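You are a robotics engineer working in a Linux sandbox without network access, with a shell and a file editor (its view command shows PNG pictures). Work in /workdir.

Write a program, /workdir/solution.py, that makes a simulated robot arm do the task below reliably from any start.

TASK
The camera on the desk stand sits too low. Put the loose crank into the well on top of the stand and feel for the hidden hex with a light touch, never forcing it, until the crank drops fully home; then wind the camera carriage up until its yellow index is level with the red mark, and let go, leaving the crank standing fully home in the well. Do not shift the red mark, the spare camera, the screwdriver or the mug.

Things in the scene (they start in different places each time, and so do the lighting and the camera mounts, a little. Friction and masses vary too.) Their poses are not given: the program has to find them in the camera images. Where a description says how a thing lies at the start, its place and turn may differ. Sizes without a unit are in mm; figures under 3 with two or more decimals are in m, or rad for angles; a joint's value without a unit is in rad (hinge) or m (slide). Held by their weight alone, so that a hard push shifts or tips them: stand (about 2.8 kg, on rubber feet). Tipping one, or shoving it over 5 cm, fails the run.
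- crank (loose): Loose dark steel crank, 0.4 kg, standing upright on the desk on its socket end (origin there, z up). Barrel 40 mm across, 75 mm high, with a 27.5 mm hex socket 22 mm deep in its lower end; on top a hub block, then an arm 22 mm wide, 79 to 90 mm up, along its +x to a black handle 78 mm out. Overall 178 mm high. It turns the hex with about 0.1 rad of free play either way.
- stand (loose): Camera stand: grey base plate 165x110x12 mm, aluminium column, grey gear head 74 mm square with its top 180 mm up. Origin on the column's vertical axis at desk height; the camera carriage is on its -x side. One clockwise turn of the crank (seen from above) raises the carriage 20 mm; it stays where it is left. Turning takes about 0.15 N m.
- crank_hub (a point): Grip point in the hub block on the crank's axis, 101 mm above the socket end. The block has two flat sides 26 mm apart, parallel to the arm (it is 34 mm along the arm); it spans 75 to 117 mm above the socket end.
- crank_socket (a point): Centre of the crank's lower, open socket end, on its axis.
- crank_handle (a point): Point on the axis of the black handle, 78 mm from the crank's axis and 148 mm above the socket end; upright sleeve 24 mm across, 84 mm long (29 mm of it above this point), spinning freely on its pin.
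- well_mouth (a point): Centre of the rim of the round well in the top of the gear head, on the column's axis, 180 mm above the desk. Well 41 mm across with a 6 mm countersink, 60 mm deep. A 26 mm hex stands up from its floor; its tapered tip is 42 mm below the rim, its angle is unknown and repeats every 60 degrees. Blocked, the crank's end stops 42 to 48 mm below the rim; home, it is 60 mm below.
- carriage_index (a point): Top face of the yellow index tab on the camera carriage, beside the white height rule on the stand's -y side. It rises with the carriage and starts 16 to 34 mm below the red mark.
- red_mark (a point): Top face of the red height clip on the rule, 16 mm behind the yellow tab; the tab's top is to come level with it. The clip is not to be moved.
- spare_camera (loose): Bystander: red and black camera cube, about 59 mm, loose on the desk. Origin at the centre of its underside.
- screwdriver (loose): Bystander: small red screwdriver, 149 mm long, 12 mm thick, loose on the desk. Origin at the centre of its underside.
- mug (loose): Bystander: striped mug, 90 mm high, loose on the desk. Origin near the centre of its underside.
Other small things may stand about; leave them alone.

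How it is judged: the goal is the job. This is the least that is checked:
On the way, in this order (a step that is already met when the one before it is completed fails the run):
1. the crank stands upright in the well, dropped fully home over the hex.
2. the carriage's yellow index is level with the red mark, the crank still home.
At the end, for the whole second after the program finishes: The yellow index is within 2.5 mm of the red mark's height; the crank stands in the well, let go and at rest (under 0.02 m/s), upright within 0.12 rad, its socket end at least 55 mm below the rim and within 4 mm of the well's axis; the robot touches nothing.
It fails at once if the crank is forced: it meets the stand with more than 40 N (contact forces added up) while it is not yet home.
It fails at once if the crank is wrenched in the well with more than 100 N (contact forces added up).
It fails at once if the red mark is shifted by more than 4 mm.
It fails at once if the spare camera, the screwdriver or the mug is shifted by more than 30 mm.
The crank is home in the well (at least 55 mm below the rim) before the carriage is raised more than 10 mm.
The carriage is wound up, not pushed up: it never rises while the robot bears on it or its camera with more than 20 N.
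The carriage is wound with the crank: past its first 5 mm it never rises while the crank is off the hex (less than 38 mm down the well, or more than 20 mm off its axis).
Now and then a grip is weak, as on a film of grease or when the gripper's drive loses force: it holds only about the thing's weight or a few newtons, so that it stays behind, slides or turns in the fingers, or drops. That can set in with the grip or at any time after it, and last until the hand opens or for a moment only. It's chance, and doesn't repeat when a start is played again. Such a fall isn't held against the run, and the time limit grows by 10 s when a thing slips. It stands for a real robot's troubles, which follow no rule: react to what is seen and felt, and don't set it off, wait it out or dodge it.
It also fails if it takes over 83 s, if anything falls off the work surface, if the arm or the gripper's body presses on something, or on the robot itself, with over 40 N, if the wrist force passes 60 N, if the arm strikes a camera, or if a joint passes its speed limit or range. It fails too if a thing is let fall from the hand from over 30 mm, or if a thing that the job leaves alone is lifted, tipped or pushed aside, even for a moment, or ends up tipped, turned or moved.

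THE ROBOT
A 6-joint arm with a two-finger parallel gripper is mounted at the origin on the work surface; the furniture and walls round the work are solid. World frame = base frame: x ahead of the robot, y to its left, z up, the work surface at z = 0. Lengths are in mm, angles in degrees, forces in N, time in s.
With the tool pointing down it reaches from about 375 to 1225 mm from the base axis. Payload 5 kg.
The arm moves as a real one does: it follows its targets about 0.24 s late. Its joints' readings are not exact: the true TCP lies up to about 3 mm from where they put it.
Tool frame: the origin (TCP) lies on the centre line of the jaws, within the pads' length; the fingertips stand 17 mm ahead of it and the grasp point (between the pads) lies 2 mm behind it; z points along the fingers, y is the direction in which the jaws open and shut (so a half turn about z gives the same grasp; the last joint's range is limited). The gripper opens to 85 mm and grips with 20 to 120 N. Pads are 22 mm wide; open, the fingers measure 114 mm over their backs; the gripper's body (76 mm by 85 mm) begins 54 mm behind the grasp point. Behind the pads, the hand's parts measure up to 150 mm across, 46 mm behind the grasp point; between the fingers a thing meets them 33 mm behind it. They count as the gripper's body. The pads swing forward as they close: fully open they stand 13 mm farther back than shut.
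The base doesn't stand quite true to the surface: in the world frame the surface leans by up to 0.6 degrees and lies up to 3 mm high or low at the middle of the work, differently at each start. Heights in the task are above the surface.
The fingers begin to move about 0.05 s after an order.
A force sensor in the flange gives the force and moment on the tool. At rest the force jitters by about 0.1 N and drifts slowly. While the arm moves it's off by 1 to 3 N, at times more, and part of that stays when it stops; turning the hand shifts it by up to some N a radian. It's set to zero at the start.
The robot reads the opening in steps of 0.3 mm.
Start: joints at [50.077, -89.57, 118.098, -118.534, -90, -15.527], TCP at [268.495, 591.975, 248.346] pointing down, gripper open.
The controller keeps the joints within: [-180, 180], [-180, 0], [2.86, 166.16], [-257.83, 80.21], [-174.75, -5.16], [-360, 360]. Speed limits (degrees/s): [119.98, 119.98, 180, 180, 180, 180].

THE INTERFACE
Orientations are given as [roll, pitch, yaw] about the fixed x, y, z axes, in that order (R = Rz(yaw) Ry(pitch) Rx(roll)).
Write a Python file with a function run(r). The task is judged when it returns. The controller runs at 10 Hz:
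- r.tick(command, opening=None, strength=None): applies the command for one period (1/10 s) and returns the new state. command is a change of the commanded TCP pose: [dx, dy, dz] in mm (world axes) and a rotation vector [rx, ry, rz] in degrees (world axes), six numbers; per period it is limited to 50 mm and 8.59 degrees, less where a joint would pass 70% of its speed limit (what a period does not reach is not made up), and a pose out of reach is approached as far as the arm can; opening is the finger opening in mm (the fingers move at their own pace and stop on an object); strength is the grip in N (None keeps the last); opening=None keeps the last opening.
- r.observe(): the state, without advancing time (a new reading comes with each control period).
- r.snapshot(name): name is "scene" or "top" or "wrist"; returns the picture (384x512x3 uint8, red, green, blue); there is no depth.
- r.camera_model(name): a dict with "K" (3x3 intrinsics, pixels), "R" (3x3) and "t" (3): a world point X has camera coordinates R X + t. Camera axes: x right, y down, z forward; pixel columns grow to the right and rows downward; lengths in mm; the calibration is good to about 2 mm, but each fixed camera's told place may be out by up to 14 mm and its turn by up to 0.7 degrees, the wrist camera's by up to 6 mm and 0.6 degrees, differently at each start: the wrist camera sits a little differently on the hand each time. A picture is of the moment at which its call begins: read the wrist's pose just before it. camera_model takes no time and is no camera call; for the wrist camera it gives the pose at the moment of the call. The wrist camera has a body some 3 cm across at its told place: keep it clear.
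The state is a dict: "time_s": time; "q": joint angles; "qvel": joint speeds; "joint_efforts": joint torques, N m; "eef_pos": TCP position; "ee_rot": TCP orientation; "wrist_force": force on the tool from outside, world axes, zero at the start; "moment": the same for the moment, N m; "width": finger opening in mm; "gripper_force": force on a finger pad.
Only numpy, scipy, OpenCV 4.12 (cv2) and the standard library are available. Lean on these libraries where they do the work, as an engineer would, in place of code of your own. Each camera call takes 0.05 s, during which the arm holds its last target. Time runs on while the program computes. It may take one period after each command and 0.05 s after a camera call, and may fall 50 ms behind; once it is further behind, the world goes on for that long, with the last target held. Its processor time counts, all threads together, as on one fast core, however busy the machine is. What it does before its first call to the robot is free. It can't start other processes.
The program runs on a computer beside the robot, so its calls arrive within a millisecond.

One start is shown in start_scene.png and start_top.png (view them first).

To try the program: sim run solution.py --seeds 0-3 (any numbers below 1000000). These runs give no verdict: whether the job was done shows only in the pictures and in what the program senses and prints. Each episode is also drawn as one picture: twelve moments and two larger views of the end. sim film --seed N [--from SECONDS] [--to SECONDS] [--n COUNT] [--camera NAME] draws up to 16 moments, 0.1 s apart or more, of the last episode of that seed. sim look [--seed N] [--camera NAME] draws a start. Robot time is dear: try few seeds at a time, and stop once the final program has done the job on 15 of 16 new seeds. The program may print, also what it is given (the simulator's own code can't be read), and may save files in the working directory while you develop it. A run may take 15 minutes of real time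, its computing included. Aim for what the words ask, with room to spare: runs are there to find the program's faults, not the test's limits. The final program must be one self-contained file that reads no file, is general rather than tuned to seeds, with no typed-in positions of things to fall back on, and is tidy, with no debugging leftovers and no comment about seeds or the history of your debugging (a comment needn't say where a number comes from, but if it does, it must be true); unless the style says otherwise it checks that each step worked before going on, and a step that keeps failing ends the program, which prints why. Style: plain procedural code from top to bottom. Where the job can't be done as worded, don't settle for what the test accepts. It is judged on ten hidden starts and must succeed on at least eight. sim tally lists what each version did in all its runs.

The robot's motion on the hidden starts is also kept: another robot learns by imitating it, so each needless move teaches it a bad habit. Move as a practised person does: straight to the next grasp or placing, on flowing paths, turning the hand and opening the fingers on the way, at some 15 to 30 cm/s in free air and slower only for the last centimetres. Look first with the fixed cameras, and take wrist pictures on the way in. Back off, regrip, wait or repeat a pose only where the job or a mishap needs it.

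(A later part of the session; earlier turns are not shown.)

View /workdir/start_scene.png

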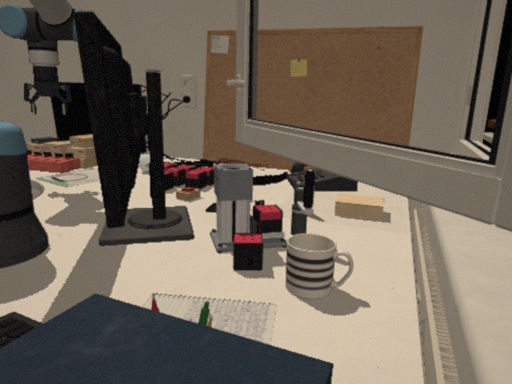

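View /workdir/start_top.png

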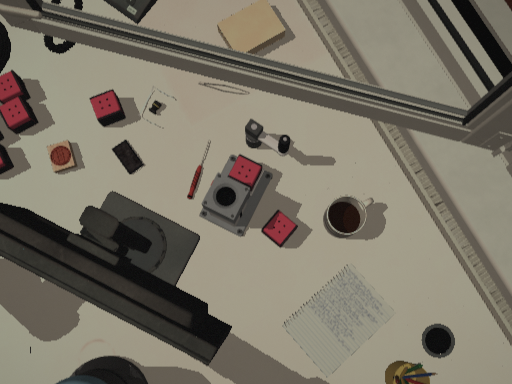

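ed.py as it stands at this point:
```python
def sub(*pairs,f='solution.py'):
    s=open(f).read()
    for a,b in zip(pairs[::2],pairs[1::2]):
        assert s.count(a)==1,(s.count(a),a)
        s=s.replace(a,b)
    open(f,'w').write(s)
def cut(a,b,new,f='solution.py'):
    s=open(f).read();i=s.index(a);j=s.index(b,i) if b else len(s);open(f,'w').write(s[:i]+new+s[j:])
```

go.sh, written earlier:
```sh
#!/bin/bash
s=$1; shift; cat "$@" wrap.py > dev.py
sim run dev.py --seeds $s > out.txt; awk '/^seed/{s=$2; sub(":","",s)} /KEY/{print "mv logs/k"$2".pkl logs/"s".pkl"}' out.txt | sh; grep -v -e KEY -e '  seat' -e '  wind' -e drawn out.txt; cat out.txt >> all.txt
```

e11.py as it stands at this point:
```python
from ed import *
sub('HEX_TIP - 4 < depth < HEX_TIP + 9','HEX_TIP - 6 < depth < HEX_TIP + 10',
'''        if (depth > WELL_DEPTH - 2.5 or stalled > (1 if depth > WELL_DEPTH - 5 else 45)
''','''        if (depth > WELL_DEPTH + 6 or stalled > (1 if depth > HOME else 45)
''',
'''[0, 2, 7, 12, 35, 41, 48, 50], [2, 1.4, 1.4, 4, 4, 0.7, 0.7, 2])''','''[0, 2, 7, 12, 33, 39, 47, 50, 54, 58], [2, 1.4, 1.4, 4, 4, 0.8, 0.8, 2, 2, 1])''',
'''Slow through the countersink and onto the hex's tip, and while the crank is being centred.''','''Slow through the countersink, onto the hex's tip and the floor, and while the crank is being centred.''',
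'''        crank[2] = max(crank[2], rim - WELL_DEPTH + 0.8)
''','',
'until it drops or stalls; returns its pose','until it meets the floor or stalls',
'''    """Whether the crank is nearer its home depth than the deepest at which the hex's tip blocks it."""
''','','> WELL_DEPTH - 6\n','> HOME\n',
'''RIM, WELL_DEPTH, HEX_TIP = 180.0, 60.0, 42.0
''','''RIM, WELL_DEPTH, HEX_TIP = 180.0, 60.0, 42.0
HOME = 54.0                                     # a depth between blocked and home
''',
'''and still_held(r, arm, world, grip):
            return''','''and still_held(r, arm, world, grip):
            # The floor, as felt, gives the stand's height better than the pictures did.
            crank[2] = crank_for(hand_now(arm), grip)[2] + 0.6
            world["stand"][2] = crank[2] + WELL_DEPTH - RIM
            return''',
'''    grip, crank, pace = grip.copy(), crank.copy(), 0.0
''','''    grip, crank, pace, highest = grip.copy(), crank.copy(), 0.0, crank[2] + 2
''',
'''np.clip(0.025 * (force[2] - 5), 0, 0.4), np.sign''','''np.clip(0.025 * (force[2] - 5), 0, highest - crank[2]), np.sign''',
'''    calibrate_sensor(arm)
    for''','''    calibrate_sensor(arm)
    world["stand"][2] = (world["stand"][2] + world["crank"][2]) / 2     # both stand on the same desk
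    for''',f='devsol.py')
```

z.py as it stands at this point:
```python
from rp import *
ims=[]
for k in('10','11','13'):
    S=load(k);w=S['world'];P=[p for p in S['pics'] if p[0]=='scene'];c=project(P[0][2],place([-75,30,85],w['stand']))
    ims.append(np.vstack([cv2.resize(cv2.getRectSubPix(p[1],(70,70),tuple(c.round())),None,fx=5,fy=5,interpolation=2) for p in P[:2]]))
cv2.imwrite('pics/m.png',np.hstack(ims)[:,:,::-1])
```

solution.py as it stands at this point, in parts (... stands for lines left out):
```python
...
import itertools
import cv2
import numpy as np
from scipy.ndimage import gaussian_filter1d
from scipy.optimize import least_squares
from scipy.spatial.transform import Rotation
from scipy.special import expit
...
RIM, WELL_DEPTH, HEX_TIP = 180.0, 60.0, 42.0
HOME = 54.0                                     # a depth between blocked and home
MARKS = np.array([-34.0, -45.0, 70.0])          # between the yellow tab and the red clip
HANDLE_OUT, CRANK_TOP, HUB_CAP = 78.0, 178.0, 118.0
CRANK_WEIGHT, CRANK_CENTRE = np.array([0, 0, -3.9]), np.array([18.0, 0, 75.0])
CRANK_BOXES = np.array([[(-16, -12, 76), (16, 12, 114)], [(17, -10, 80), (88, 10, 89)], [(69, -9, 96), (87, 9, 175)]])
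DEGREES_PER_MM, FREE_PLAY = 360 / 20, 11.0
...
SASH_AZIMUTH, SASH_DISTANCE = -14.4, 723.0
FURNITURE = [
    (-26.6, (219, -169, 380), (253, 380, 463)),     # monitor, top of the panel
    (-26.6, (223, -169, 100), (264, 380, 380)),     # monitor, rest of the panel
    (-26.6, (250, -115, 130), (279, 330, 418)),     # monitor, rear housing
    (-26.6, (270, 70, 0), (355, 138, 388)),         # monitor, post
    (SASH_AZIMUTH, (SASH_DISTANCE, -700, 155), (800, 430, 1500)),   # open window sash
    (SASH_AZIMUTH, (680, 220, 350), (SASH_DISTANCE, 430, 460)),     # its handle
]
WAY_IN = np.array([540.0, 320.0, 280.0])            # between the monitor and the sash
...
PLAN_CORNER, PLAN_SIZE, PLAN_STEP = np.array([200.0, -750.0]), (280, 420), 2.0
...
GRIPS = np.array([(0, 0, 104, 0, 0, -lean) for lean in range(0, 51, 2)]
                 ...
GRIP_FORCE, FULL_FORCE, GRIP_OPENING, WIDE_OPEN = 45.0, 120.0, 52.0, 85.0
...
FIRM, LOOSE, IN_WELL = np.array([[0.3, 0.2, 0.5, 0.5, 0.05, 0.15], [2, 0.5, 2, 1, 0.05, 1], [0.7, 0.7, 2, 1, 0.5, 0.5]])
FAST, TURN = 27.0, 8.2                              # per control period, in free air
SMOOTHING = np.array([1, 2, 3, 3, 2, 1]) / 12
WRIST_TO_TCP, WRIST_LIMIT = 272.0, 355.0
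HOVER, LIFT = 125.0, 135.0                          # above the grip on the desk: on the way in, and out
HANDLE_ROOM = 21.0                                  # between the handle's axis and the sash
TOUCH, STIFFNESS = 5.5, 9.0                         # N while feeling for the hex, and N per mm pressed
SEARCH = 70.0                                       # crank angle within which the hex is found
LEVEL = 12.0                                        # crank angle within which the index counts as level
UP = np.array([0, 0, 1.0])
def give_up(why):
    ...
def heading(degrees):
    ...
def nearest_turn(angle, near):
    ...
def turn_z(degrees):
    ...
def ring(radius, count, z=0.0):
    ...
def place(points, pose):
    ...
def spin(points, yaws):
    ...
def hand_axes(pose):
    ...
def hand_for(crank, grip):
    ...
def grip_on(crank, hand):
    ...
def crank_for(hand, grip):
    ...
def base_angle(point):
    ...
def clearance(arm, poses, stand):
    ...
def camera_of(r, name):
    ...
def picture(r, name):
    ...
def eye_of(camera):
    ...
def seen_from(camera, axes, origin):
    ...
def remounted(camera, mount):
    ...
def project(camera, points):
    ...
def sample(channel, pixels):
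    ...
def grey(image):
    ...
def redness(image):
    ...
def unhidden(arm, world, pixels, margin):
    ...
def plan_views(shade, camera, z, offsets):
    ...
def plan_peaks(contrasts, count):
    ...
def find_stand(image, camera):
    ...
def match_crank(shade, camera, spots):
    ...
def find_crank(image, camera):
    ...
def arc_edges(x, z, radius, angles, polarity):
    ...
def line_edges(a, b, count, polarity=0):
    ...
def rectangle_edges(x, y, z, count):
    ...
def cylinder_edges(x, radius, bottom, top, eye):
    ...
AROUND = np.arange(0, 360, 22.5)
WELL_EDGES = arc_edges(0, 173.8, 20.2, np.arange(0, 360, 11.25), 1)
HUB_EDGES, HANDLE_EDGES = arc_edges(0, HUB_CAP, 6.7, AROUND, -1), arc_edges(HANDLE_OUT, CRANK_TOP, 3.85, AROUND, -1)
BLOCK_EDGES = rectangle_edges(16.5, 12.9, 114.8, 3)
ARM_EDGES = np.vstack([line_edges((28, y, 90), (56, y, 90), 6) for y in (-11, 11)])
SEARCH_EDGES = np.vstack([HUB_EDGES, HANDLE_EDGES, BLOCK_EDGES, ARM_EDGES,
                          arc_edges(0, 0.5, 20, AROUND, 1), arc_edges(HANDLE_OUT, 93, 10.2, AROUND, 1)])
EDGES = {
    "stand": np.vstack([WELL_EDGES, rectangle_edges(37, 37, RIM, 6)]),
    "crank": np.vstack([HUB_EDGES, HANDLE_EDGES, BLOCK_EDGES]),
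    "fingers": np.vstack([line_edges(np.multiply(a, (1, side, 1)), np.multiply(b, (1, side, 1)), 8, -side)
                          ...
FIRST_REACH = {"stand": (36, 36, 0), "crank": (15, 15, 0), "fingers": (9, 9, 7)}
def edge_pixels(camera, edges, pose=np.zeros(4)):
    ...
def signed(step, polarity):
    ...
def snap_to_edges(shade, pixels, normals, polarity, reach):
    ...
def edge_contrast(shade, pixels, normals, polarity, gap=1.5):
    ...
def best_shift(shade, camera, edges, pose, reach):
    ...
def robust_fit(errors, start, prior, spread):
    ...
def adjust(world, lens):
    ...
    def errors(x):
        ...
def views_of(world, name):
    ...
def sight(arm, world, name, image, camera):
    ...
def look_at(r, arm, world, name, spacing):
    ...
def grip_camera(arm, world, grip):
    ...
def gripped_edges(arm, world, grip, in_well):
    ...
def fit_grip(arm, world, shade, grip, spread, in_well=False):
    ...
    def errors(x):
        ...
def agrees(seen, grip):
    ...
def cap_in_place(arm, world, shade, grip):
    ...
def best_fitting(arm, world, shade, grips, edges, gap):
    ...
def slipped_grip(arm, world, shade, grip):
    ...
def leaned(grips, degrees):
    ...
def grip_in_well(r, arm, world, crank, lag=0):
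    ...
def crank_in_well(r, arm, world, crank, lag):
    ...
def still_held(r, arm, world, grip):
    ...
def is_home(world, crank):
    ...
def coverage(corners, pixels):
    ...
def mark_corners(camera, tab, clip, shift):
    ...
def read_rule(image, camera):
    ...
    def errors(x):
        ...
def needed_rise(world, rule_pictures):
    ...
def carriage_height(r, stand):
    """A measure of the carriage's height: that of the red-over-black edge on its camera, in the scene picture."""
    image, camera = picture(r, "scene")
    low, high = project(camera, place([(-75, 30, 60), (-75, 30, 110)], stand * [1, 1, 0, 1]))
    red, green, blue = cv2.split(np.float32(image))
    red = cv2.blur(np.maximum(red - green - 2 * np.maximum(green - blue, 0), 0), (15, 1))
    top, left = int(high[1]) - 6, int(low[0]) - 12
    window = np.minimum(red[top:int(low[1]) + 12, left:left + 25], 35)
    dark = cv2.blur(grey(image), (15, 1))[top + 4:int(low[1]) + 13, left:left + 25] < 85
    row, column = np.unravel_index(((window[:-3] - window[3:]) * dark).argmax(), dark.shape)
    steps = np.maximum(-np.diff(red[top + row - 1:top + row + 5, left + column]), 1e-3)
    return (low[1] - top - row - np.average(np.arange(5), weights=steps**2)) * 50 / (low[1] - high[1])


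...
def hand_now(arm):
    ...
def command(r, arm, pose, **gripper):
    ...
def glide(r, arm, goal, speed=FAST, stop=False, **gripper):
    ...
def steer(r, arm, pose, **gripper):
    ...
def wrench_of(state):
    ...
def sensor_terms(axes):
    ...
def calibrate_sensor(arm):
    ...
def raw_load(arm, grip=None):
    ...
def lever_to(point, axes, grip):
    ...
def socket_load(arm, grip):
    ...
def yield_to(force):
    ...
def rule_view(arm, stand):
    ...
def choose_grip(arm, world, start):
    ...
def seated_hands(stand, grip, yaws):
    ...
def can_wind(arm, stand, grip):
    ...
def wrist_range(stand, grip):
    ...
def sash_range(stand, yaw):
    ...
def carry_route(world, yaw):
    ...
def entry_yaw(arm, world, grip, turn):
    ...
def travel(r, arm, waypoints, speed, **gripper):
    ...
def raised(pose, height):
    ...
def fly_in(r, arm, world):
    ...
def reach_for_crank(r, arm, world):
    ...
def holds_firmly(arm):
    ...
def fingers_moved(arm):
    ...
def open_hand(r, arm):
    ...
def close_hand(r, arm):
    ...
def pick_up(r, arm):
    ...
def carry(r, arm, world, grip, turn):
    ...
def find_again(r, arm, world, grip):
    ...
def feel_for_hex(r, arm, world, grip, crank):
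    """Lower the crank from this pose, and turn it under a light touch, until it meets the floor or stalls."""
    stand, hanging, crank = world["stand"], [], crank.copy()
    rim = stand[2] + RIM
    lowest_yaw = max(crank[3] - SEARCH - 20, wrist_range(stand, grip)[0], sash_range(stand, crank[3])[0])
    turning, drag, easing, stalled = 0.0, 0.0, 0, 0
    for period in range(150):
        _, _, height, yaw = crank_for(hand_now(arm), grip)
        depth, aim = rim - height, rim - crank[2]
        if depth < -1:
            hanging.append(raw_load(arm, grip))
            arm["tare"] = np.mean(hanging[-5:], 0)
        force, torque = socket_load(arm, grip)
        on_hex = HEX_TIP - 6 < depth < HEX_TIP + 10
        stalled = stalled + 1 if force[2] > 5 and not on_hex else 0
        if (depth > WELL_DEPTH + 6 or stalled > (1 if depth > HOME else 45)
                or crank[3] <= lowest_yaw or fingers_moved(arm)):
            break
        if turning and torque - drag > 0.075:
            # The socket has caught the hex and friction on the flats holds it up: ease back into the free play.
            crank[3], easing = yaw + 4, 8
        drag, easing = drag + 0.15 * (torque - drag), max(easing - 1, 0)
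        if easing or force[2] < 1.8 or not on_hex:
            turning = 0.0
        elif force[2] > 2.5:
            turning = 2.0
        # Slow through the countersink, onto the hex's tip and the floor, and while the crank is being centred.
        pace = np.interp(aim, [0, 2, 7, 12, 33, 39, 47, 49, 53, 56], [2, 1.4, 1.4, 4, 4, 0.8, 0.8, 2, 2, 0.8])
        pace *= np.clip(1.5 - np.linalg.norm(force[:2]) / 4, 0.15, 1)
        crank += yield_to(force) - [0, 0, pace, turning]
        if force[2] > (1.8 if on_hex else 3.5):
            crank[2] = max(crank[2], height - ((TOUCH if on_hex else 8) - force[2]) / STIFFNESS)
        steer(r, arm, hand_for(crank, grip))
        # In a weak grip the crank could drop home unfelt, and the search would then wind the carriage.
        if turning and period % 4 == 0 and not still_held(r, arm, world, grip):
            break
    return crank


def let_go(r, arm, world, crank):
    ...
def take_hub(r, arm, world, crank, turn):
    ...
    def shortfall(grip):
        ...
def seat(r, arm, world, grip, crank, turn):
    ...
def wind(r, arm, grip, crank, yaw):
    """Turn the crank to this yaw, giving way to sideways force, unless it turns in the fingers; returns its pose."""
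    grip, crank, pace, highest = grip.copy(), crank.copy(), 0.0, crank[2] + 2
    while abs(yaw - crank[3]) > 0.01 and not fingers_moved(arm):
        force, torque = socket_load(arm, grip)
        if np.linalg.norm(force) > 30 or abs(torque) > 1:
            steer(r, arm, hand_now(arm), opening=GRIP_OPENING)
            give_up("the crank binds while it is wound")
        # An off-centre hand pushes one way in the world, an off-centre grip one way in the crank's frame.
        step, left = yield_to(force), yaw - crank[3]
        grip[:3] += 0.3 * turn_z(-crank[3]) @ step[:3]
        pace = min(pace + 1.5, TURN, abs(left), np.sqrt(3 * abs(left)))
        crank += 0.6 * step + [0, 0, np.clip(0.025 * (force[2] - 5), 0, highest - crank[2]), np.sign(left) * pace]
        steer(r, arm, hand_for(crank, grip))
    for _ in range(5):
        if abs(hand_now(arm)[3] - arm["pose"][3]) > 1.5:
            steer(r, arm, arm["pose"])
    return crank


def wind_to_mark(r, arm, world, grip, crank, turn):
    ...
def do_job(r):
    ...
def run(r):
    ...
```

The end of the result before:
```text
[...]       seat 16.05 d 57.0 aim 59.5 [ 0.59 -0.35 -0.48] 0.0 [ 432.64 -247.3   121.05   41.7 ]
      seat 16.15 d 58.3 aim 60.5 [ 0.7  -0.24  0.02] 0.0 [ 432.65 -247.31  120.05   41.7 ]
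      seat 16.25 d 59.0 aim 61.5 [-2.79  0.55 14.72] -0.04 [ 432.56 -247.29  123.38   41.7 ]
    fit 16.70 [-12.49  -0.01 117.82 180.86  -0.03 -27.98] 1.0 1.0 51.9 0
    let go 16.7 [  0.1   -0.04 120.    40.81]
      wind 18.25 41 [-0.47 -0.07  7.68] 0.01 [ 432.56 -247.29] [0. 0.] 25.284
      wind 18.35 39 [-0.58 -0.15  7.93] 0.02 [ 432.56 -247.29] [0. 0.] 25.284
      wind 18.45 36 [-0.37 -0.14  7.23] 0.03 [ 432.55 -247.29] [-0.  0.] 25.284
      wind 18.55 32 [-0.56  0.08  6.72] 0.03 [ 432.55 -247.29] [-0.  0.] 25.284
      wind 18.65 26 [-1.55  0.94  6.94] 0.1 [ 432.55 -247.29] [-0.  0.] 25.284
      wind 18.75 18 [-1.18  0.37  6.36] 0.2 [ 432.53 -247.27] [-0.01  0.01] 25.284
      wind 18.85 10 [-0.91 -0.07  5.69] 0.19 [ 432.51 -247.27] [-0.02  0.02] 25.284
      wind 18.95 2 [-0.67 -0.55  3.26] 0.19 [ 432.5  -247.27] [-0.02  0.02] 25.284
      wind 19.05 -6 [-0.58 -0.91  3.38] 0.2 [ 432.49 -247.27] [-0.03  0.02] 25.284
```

```bash
cd /workdir && python - <<'E'
from ed import *
sub('47, 50, 54, 58], [2, 1.4, 1.4, 4, 4, 0.8, 0.8, 2, 2, 1])','47, 49, 53, 56], [2, 1.4, 1.4, 4, 4, 0.8, 0.8, 2, 2, 0.8])',
'(-75, 30, 110)], stand))','(-75, 30, 110)], stand * [1, 1, 0, 1]))',f='devsol.py')
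E
grep -v '# DEV' devsol.py > solution.py; awk 'length>120{print FILENAME": "FNR": "length}' solution.py; python -c "import solution"; md5sum solution.py; sim run solution.py --seeds 400-403
```

```text
fc810b117f2a936cb15a112d6deb4438  solution.py
seed 400: ran (26.35 s)
  peaks (forces smoothed over 0.04 s; joint_speed as a share of its limit): {'wrist_N': 17.97, 'joint_speed': 0.55}
  printed:
    The carriage had 32.2 mm to go; the scene camera saw it rise 32.0 mm.
seed 401: ran (29.05 s)
  peaks (forces smoothed over 0.04 s; joint_speed as a share of its limit): {'wrist_N': 11.44, 'joint_speed': 0.45}
  printed:
    The carriage had 18.6 mm to go; the scene camera saw it rise 18.5 mm.
seed 402: ran (26.4 s)
  peaks (forces smoothed over 0.04 s; joint_speed as a share of its limit): {'wrist_N': 14.28, 'joint_speed': 0.55}
  printed:
    The carriage had 22.0 mm to go; the scene camera saw it rise 22.6 mm.
seed 403: ran (23.4 s)
  peaks (forces smoothed over 0.04 s; joint_speed as a share of its limit): {'wrist_N': 11.65, 'joint_speed': 0.46}
  printed:
    The carriage had 21.3 mm to go; the scene camera saw it rise 22.1 mm.
seed 400 drawn, picture: /workdir/pics/film_90_400.png
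seed 401 drawn, picture: /workdir/pics/film_90_401.png
seed 402 drawn, picture: /workdir/pics/film_90_402.png
seed 403 drawn, picture: /workdir/pics/film_90_403.png
4 run
```

```bash
cd /workdir && cat > ends.py <<'E'
import sys,glob,cv2,numpy as np,os
ims=[]
for s in sys.argv[1:]:
    f=max(glob.glob(f'pics/film_*_{s}.png'),key=os.path.getmtime);im=cv2.imread(f)
    b=np.hstack([im[675:,100:500],cv2.resize(im[450:675,900:1200][40:190,90:220],(390,450),interpolation=cv2.INTER_CUBIC)]);cv2.putText(b,s,(5,30),0,1,(0,200,0),2);ims.append(b)
cv2.imwrite('pics/m.png',np.vstack([np.hstack(ims[i:i+2]) for i in range(0,len(ims),2)]))
E
python ends.py 400 401 402 403; sim run solution.py --seeds 404-407 | grep -v drawn
```

View /workdir/pics/m.png

```text
seed 404: ran (25.15 s)
  peaks (forces smoothed over 0.04 s; joint_speed as a share of its limit): {'wrist_N': 13.39, 'joint_speed': 0.58}
  printed:
    The carriage had 28.0 mm to go; the scene camera saw it rise 27.3 mm.
seed 405: ran (27.45 s)
  peaks (forces smoothed over 0.04 s; joint_speed as a share of its limit): {'wrist_N': 13.99, 'joint_speed': 0.58}
  printed:
    The carriage had 21.7 mm to go; the scene camera saw it rise 21.8 mm.
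seed 406: ran (25.85 s)
  peaks (forces smoothed over 0.04 s; joint_speed as a share of its limit): {'wrist_N': 21.74, 'joint_speed': 0.59}
  printed:
    The carriage had 23.3 mm to go; the scene camera saw it rise 22.1 mm.
seed 407: ran (27.45 s)
  peaks (forces smoothed over 0.04 s; joint_speed as a share of its limit): {'wrist_N': 13.66, 'joint_speed': 0.45}
  printed:
    The carriage had 27.1 mm to go; the scene camera saw it rise 26.2 mm.
4 run
```

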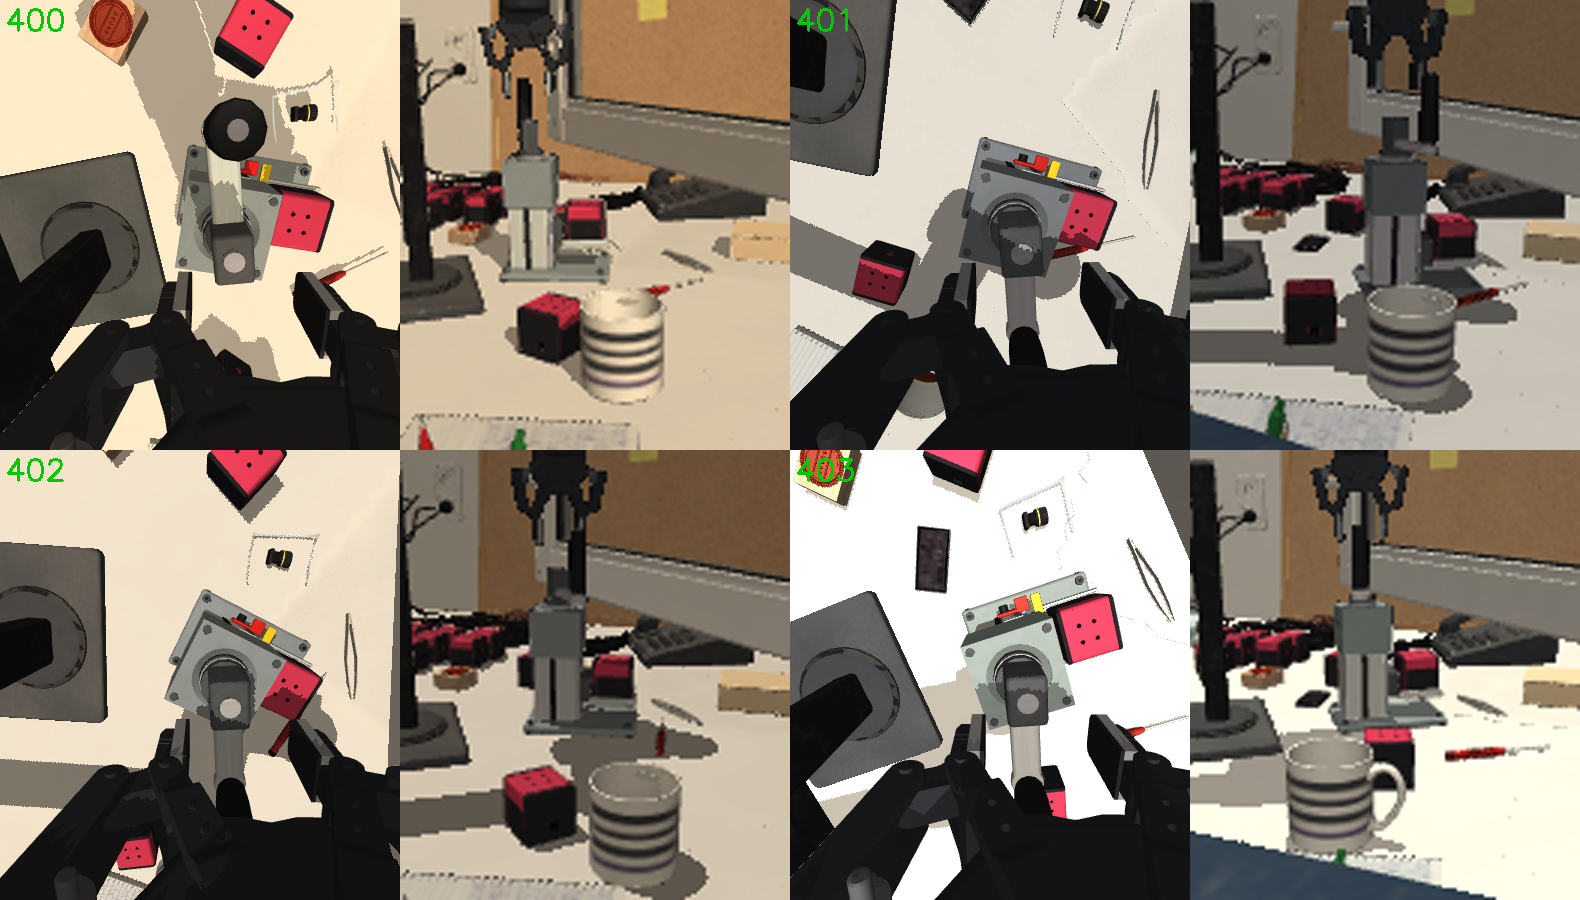

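```bash
cd /workdir && python ends.py 404 405 406 407; ./go.sh 406 devsol.py post.py | grep -v " grip "; grep -E "seat|wind" out.txt | python -c "
import sys,re,numpy as np
for l in sys.stdin:
    f=np.array(re.search(r'\[(.*?)\]',l).group(1).split(),float)
    if np.linalg.norm(f)>8: print(l.rstrip()[:100])"
```

View /workdir/pics/m.png

```text
seed 406: ran (33.65 s)
  peaks (forces smoothed over 0.04 s; joint_speed as a share of its limit): {'wrist_N': 21.74, 'joint_speed': 0.59}
  printed:
    [-2.97  1.76 -1.55 -0.13  0.16 -0.21] [ 495.43 -162.17   -0.21  152.61] [ 522.19 -413.11    2.74   25.22] [3, 4, 1] [ -0.91   0.   103.46 180.     0.     0.  ]
    23.0 23.0 23.3 23.6 23.6 entry 25 -73 25 True
    UNCLEAR
    let go 23.4 [  -0.58    1.24  120.   -431.78]
    The carriage had 23.3 mm to go; the scene camera saw it rise 22.1 mm.
    done 24.5
    LEVEL [75.4  75.67] 0.27
    LEVEL [75.57 76.62] 1.05
1 run
      seat 13.70 d 42.3 aim 42.0 [-1.79  3.82 10.24] 0.02 [ 495.41 -161.97  139.47   21.23]
      seat 13.80 d 42.3 aim 41.8 [-2.04  3.67 10.12] 0.05 [ 495.34 -161.84  139.46   19.23]
      seat 17.00 d 57.8 aim 59.8 [-3.31  3.41 15.33] 0.08 [ 495.   -161.3   124.32   -6.77]
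      wind 17.10 -7 [-5.8   5.88 24.9 ] 0.08 [ 495.  -161.3] [-1.18 -0.17] 25.284
      wind 17.25 -8 [-2.67  2.28  7.84] 0.05 [ 494.87 -161.16] [-1.25 -0.11] 25.284
```

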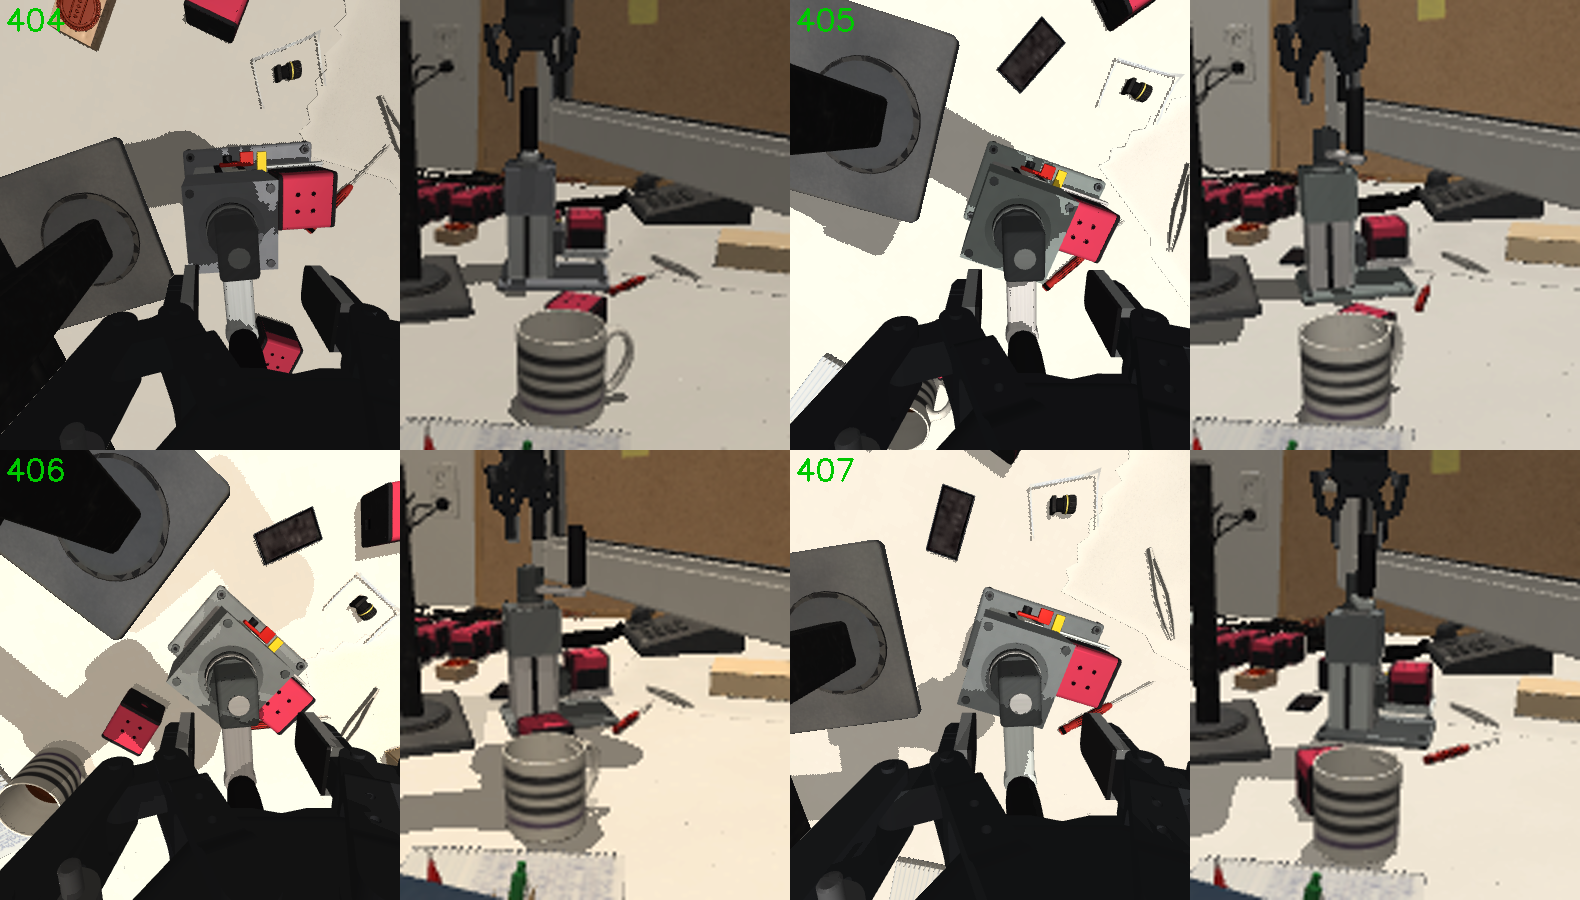

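```bash
cd /workdir && python - <<'E'
from ed import *
sub('if np.linalg.norm(force) > 30 or abs(torque) > 1:','if np.linalg.norm(force[:2]) > 25 or abs(force[2]) > 45 or abs(torque) > 1:',f='devsol.py')
E
grep -v '# DEV' devsol.py > solution.py; python -c "import solution"; md5sum solution.py; sim run solution.py --seeds 2,500-503 | grep -v drawn; python ends.py 500 501 502 503
```

View /workdir/pics/m.png

```text
311340d55da6d7d59d7c265d3b073eec  solution.py
seed 2: ran (50.45 s)
  peaks (forces smoothed over 0.04 s; joint_speed as a share of its limit): {'wrist_N': 13.19, 'joint_speed': 0.51}
  printed:
    The carriage had 25.4 mm to go; the scene camera saw it rise 24.9 mm.
seed 500: ran (26.5 s)
  peaks (forces smoothed over 0.04 s; joint_speed as a share of its limit): {'wrist_N': 13.31, 'joint_speed': 0.45}
  printed:
    The carriage had 24.9 mm to go; the scene camera saw it rise 25.1 mm.
seed 501: ran (26.1 s)
  peaks (forces smoothed over 0.04 s; joint_speed as a share of its limit): {'wrist_N': 13.98, 'joint_speed': 0.46}
  printed:
    The carriage had 22.3 mm to go; the scene camera saw it rise 21.2 mm.
seed 502: ran (25.85 s)
  peaks (forces smoothed over 0.04 s; joint_speed as a share of its limit): {'wrist_N': 12.93, 'joint_speed': 0.56}
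  printed:
    The carriage had 20.1 mm to go; the scene camera saw it rise 19.4 mm.
seed 503: ran (25.2 s)
  peaks (forces smoothed over 0.04 s; joint_speed as a share of its limit): {'wrist_N': 14.13, 'joint_speed': 0.56}
  printed:
    The carriage had 22.6 mm to go; the scene camera saw it rise 22.3 mm.
5 run
```

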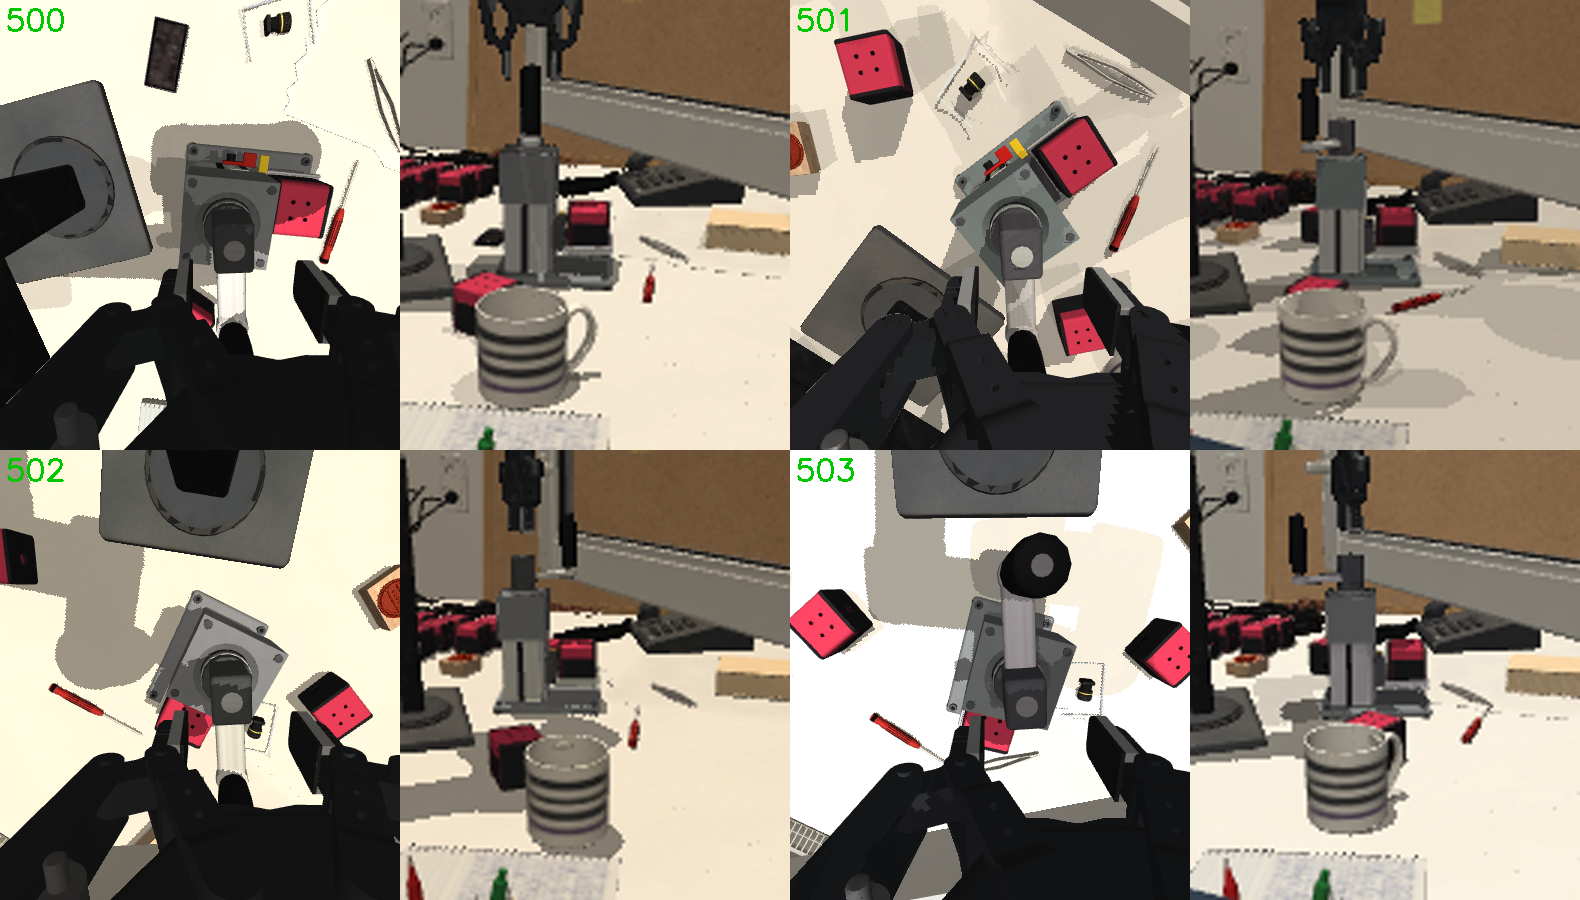

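```bash
cd /workdir && sim run solution.py --seeds 504-509 | grep -v drawn; python ends.py 504 505 506 507 508 509
```

View /workdir/pics/m.png

```text
seed 504: ran (26.75 s)
  peaks (forces smoothed over 0.04 s; joint_speed as a share of its limit): {'wrist_N': 15.37, 'joint_speed': 0.58}
  printed:
    The carriage had 20.0 mm to go; the scene camera saw it rise 19.6 mm.
seed 505: ran (25.6 s)
  peaks (forces smoothed over 0.04 s; joint_speed as a share of its limit): {'wrist_N': 17.93, 'joint_speed': 0.53}
  printed:
    The carriage had 22.6 mm to go; the scene camera saw it rise 22.6 mm.
seed 506: ran (27.0 s)
  peaks (forces smoothed over 0.04 s; joint_speed as a share of its limit): {'wrist_N': 8.29, 'joint_speed': 0.56}
  printed:
    The carriage had 24.6 mm to go; the scene camera saw it rise 24.9 mm.
seed 507: ran (27.9 s)
  peaks (forces smoothed over 0.04 s; joint_speed as a share of its limit): {'wrist_N': 16.37, 'joint_speed': 0.58}
  printed:
    The carriage had 23.4 mm to go; the scene camera saw it rise 23.5 mm.
seed 508: ran (25.1 s)
  peaks (forces smoothed over 0.04 s; joint_speed as a share of its limit): {'wrist_N': 11.67, 'joint_speed': 0.54}
  printed:
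    The carriage had 25.8 mm to go; the scene camera saw it rise 25.8 mm.
seed 509: ran (24.75 s)
  peaks (forces smoothed over 0.04 s; joint_speed as a share of its limit): {'wrist_N': 20.07, 'joint_speed': 0.57}
  printed:
    The carriage had 27.1 mm to go; the scene camera saw it rise 26.3 mm.
6 run
```

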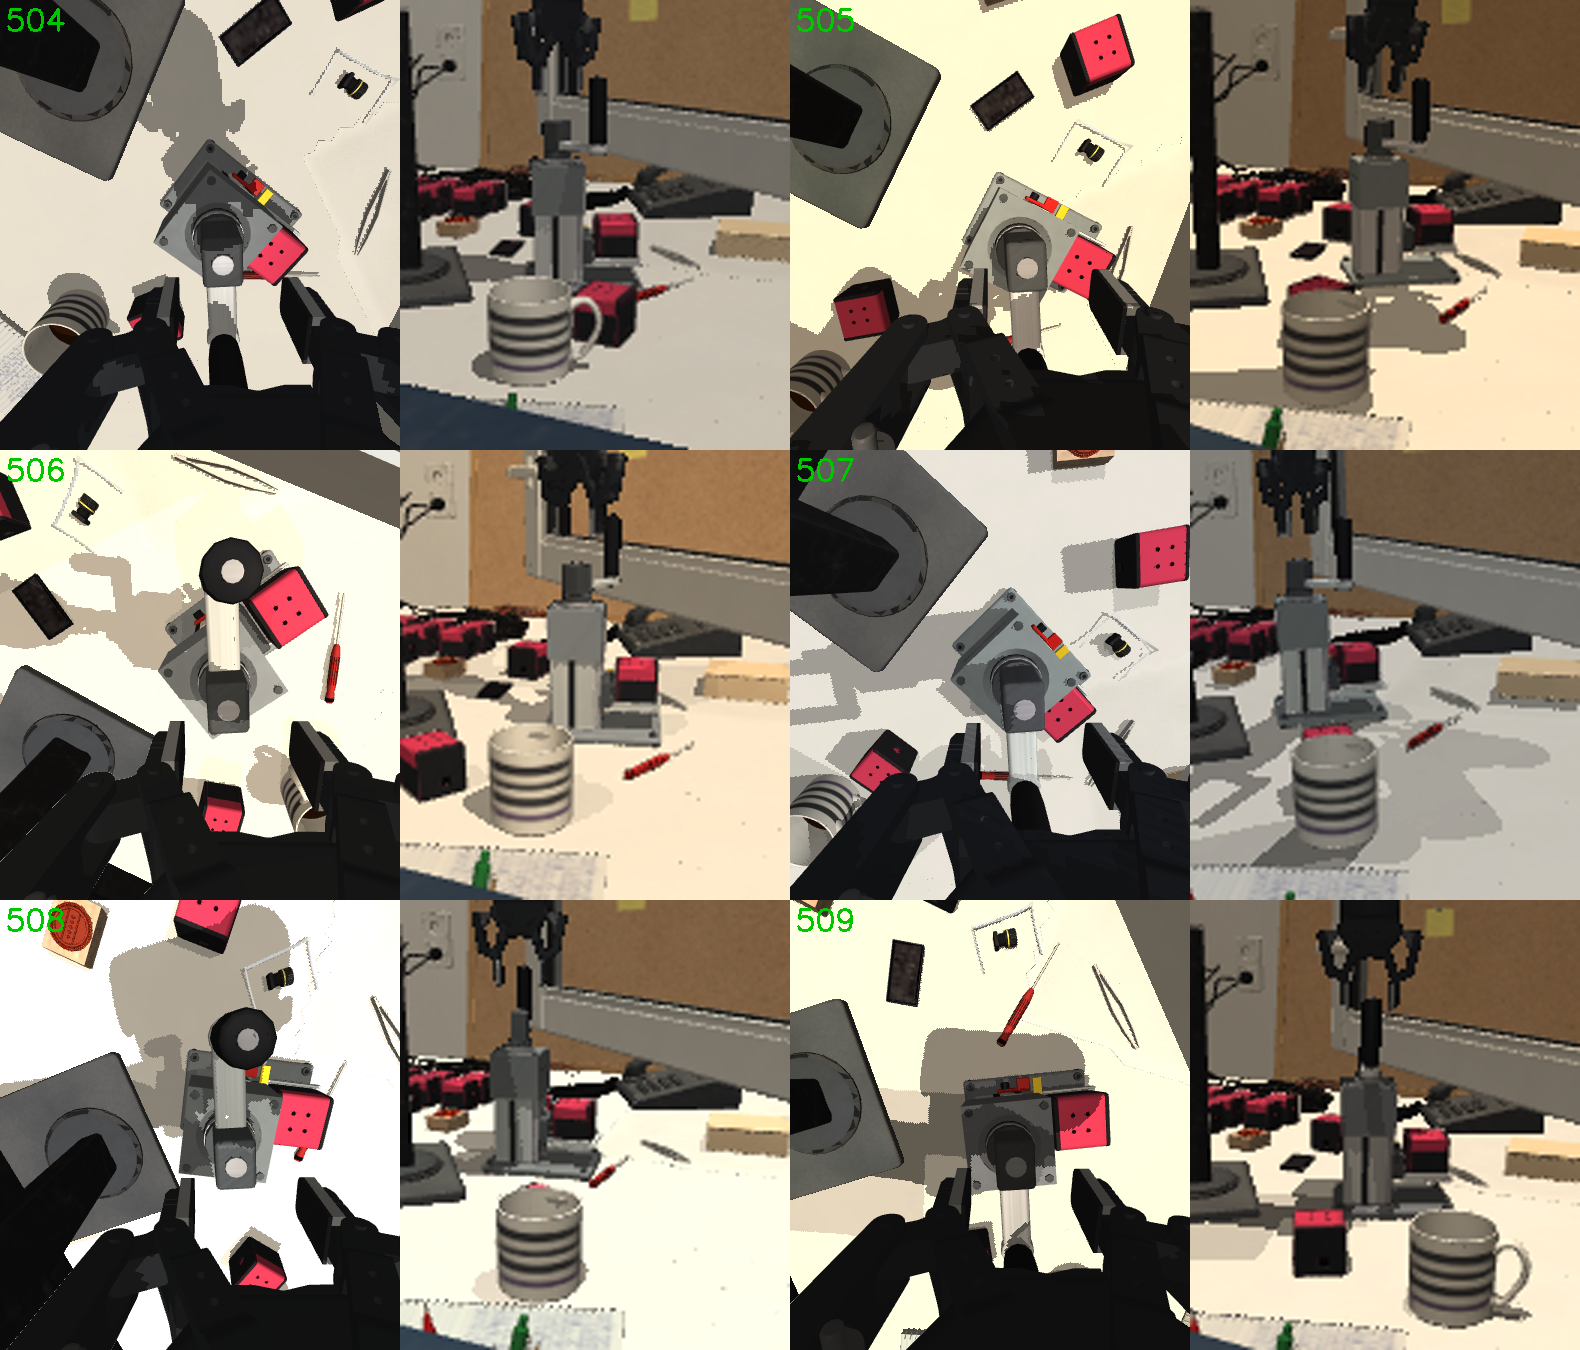

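```bash
cd /workdir && sim run solution.py --seeds 510-515 | grep -v drawn; python ends.py 510 511 512 513 514 515; sim tally; md5sum solution.py; grep -n -i -E "DEV|seed|print\(|open\(" solution.py
```

View /workdir/pics/m.png

```text
seed 510: ran (30.25 s)
  peaks (forces smoothed over 0.04 s; joint_speed as a share of its limit): {'wrist_N': 40.16, 'joint_speed': 0.32}
  printed:
    Stopped: the crank is not to be seen in the well
seed 511: stopped at 6.07 s: the force at the wrist passed 60 N (6.07 s)
  peaks (forces smoothed over 0.04 s; joint_speed as a share of its limit): {'wrist_N': 73.71, 'joint_speed': 0.34}
seed 512: ran (26.25 s)
  peaks (forces smoothed over 0.04 s; joint_speed as a share of its limit): {'wrist_N': 21.74, 'joint_speed': 0.47}
  printed:
    The carriage had 28.0 mm to go; the scene camera saw it rise 28.4 mm.
seed 513: ran (24.65 s, 0.05 s of it while the program computed)
  peaks (forces smoothed over 0.04 s; joint_speed as a share of its limit): {'wrist_N': 13.7, 'joint_speed': 0.57}
  printed:
    The carriage had 22.7 mm to go; the scene camera saw it rise 23.4 mm.
seed 514: ran (25.65 s)
  peaks (forces smoothed over 0.04 s; joint_speed as a share of its limit): {'wrist_N': 14.28, 'joint_speed': 0.45}
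  printed:
    The carriage had 19.7 mm to go; the scene camera saw it rise 19.7 mm.
seed 515: ran (26.75 s)
  peaks (forces smoothed over 0.04 s; joint_speed as a share of its limit): {'wrist_N': 10.8, 'joint_speed': 0.45}
  printed:
    The carriage had 23.5 mm to go; the scene camera saw it rise 23.4 mm.
6 run
versions 1-21: 67 runs
version 22, dev.py: 2 runs, on seeds 3,101; peak wrist force 5 N, highest fall 17 mm, largest shift of a thing to be left alone 0 mm
version 23, dev.py: 1 runs, on seeds 104; peak wrist force 6 N, highest fall 71 mm, largest shift of a thing to be left alone 0 mm
version 24, dev.py: 1 runs, on seeds 104; peak wrist force 6 N, highest fall 71 mm, largest shift of a thing to be left alone 0 mm
version 25, dev.py: 1 runs, on seeds 104; peak wrist force 6 N, highest fall 85 mm, largest shift of a thing to be left alone 1 mm
version 26, solution.py: 4 runs, on seeds 200-203; peak wrist force 12 N, highest fall 0 mm, largest shift of a thing to be left alone 0 mm
version 27, dev.py: 1 runs, on seeds 201; peak wrist force 12 N, highest fall 0 mm, largest shift of a thing to be left alone 0 mm
version 28, solution.py: 5 runs, on seeds 201,300-303; peak wrist force 26 N, highest fall 0 mm, largest shift of a thing to be left alone 0 mm
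version 29, dev.py: 1 runs, on seeds 303; peak wrist force 26 N, highest fall 0 mm, largest shift of a thing to be left alone 0 mm
version 30, dev.py: 3 runs, on seeds 303-305; peak wrist force 20 N, highest fall 0 mm, largest shift of a thing to be left alone 0 mm
version 31, solution.py: 8 runs, on seeds 400-407; peak wrist force 22 N, highest fall 0 mm, largest shift of a thing to be left alone 0 mm
version 32, dev.py: 1 runs, on seeds 406; peak wrist force 22 N, highest fall 0 mm, largest shift of a thing to be left alone 0 mm
version 33, solution.py as it stands: 17 runs, on seeds 2,500-515; peak wrist force 74 N, highest fall 2 mm, largest shift of a thing to be left alone 0 mm
311340d55da6d7d59d7c265d3b073eec  solution.py
1113:    print(f"The carriage had {rise:.1f} mm to go; the scene camera saw it rise {risen:.1f} mm.")
1122:        print("Stopped:", failure)
```

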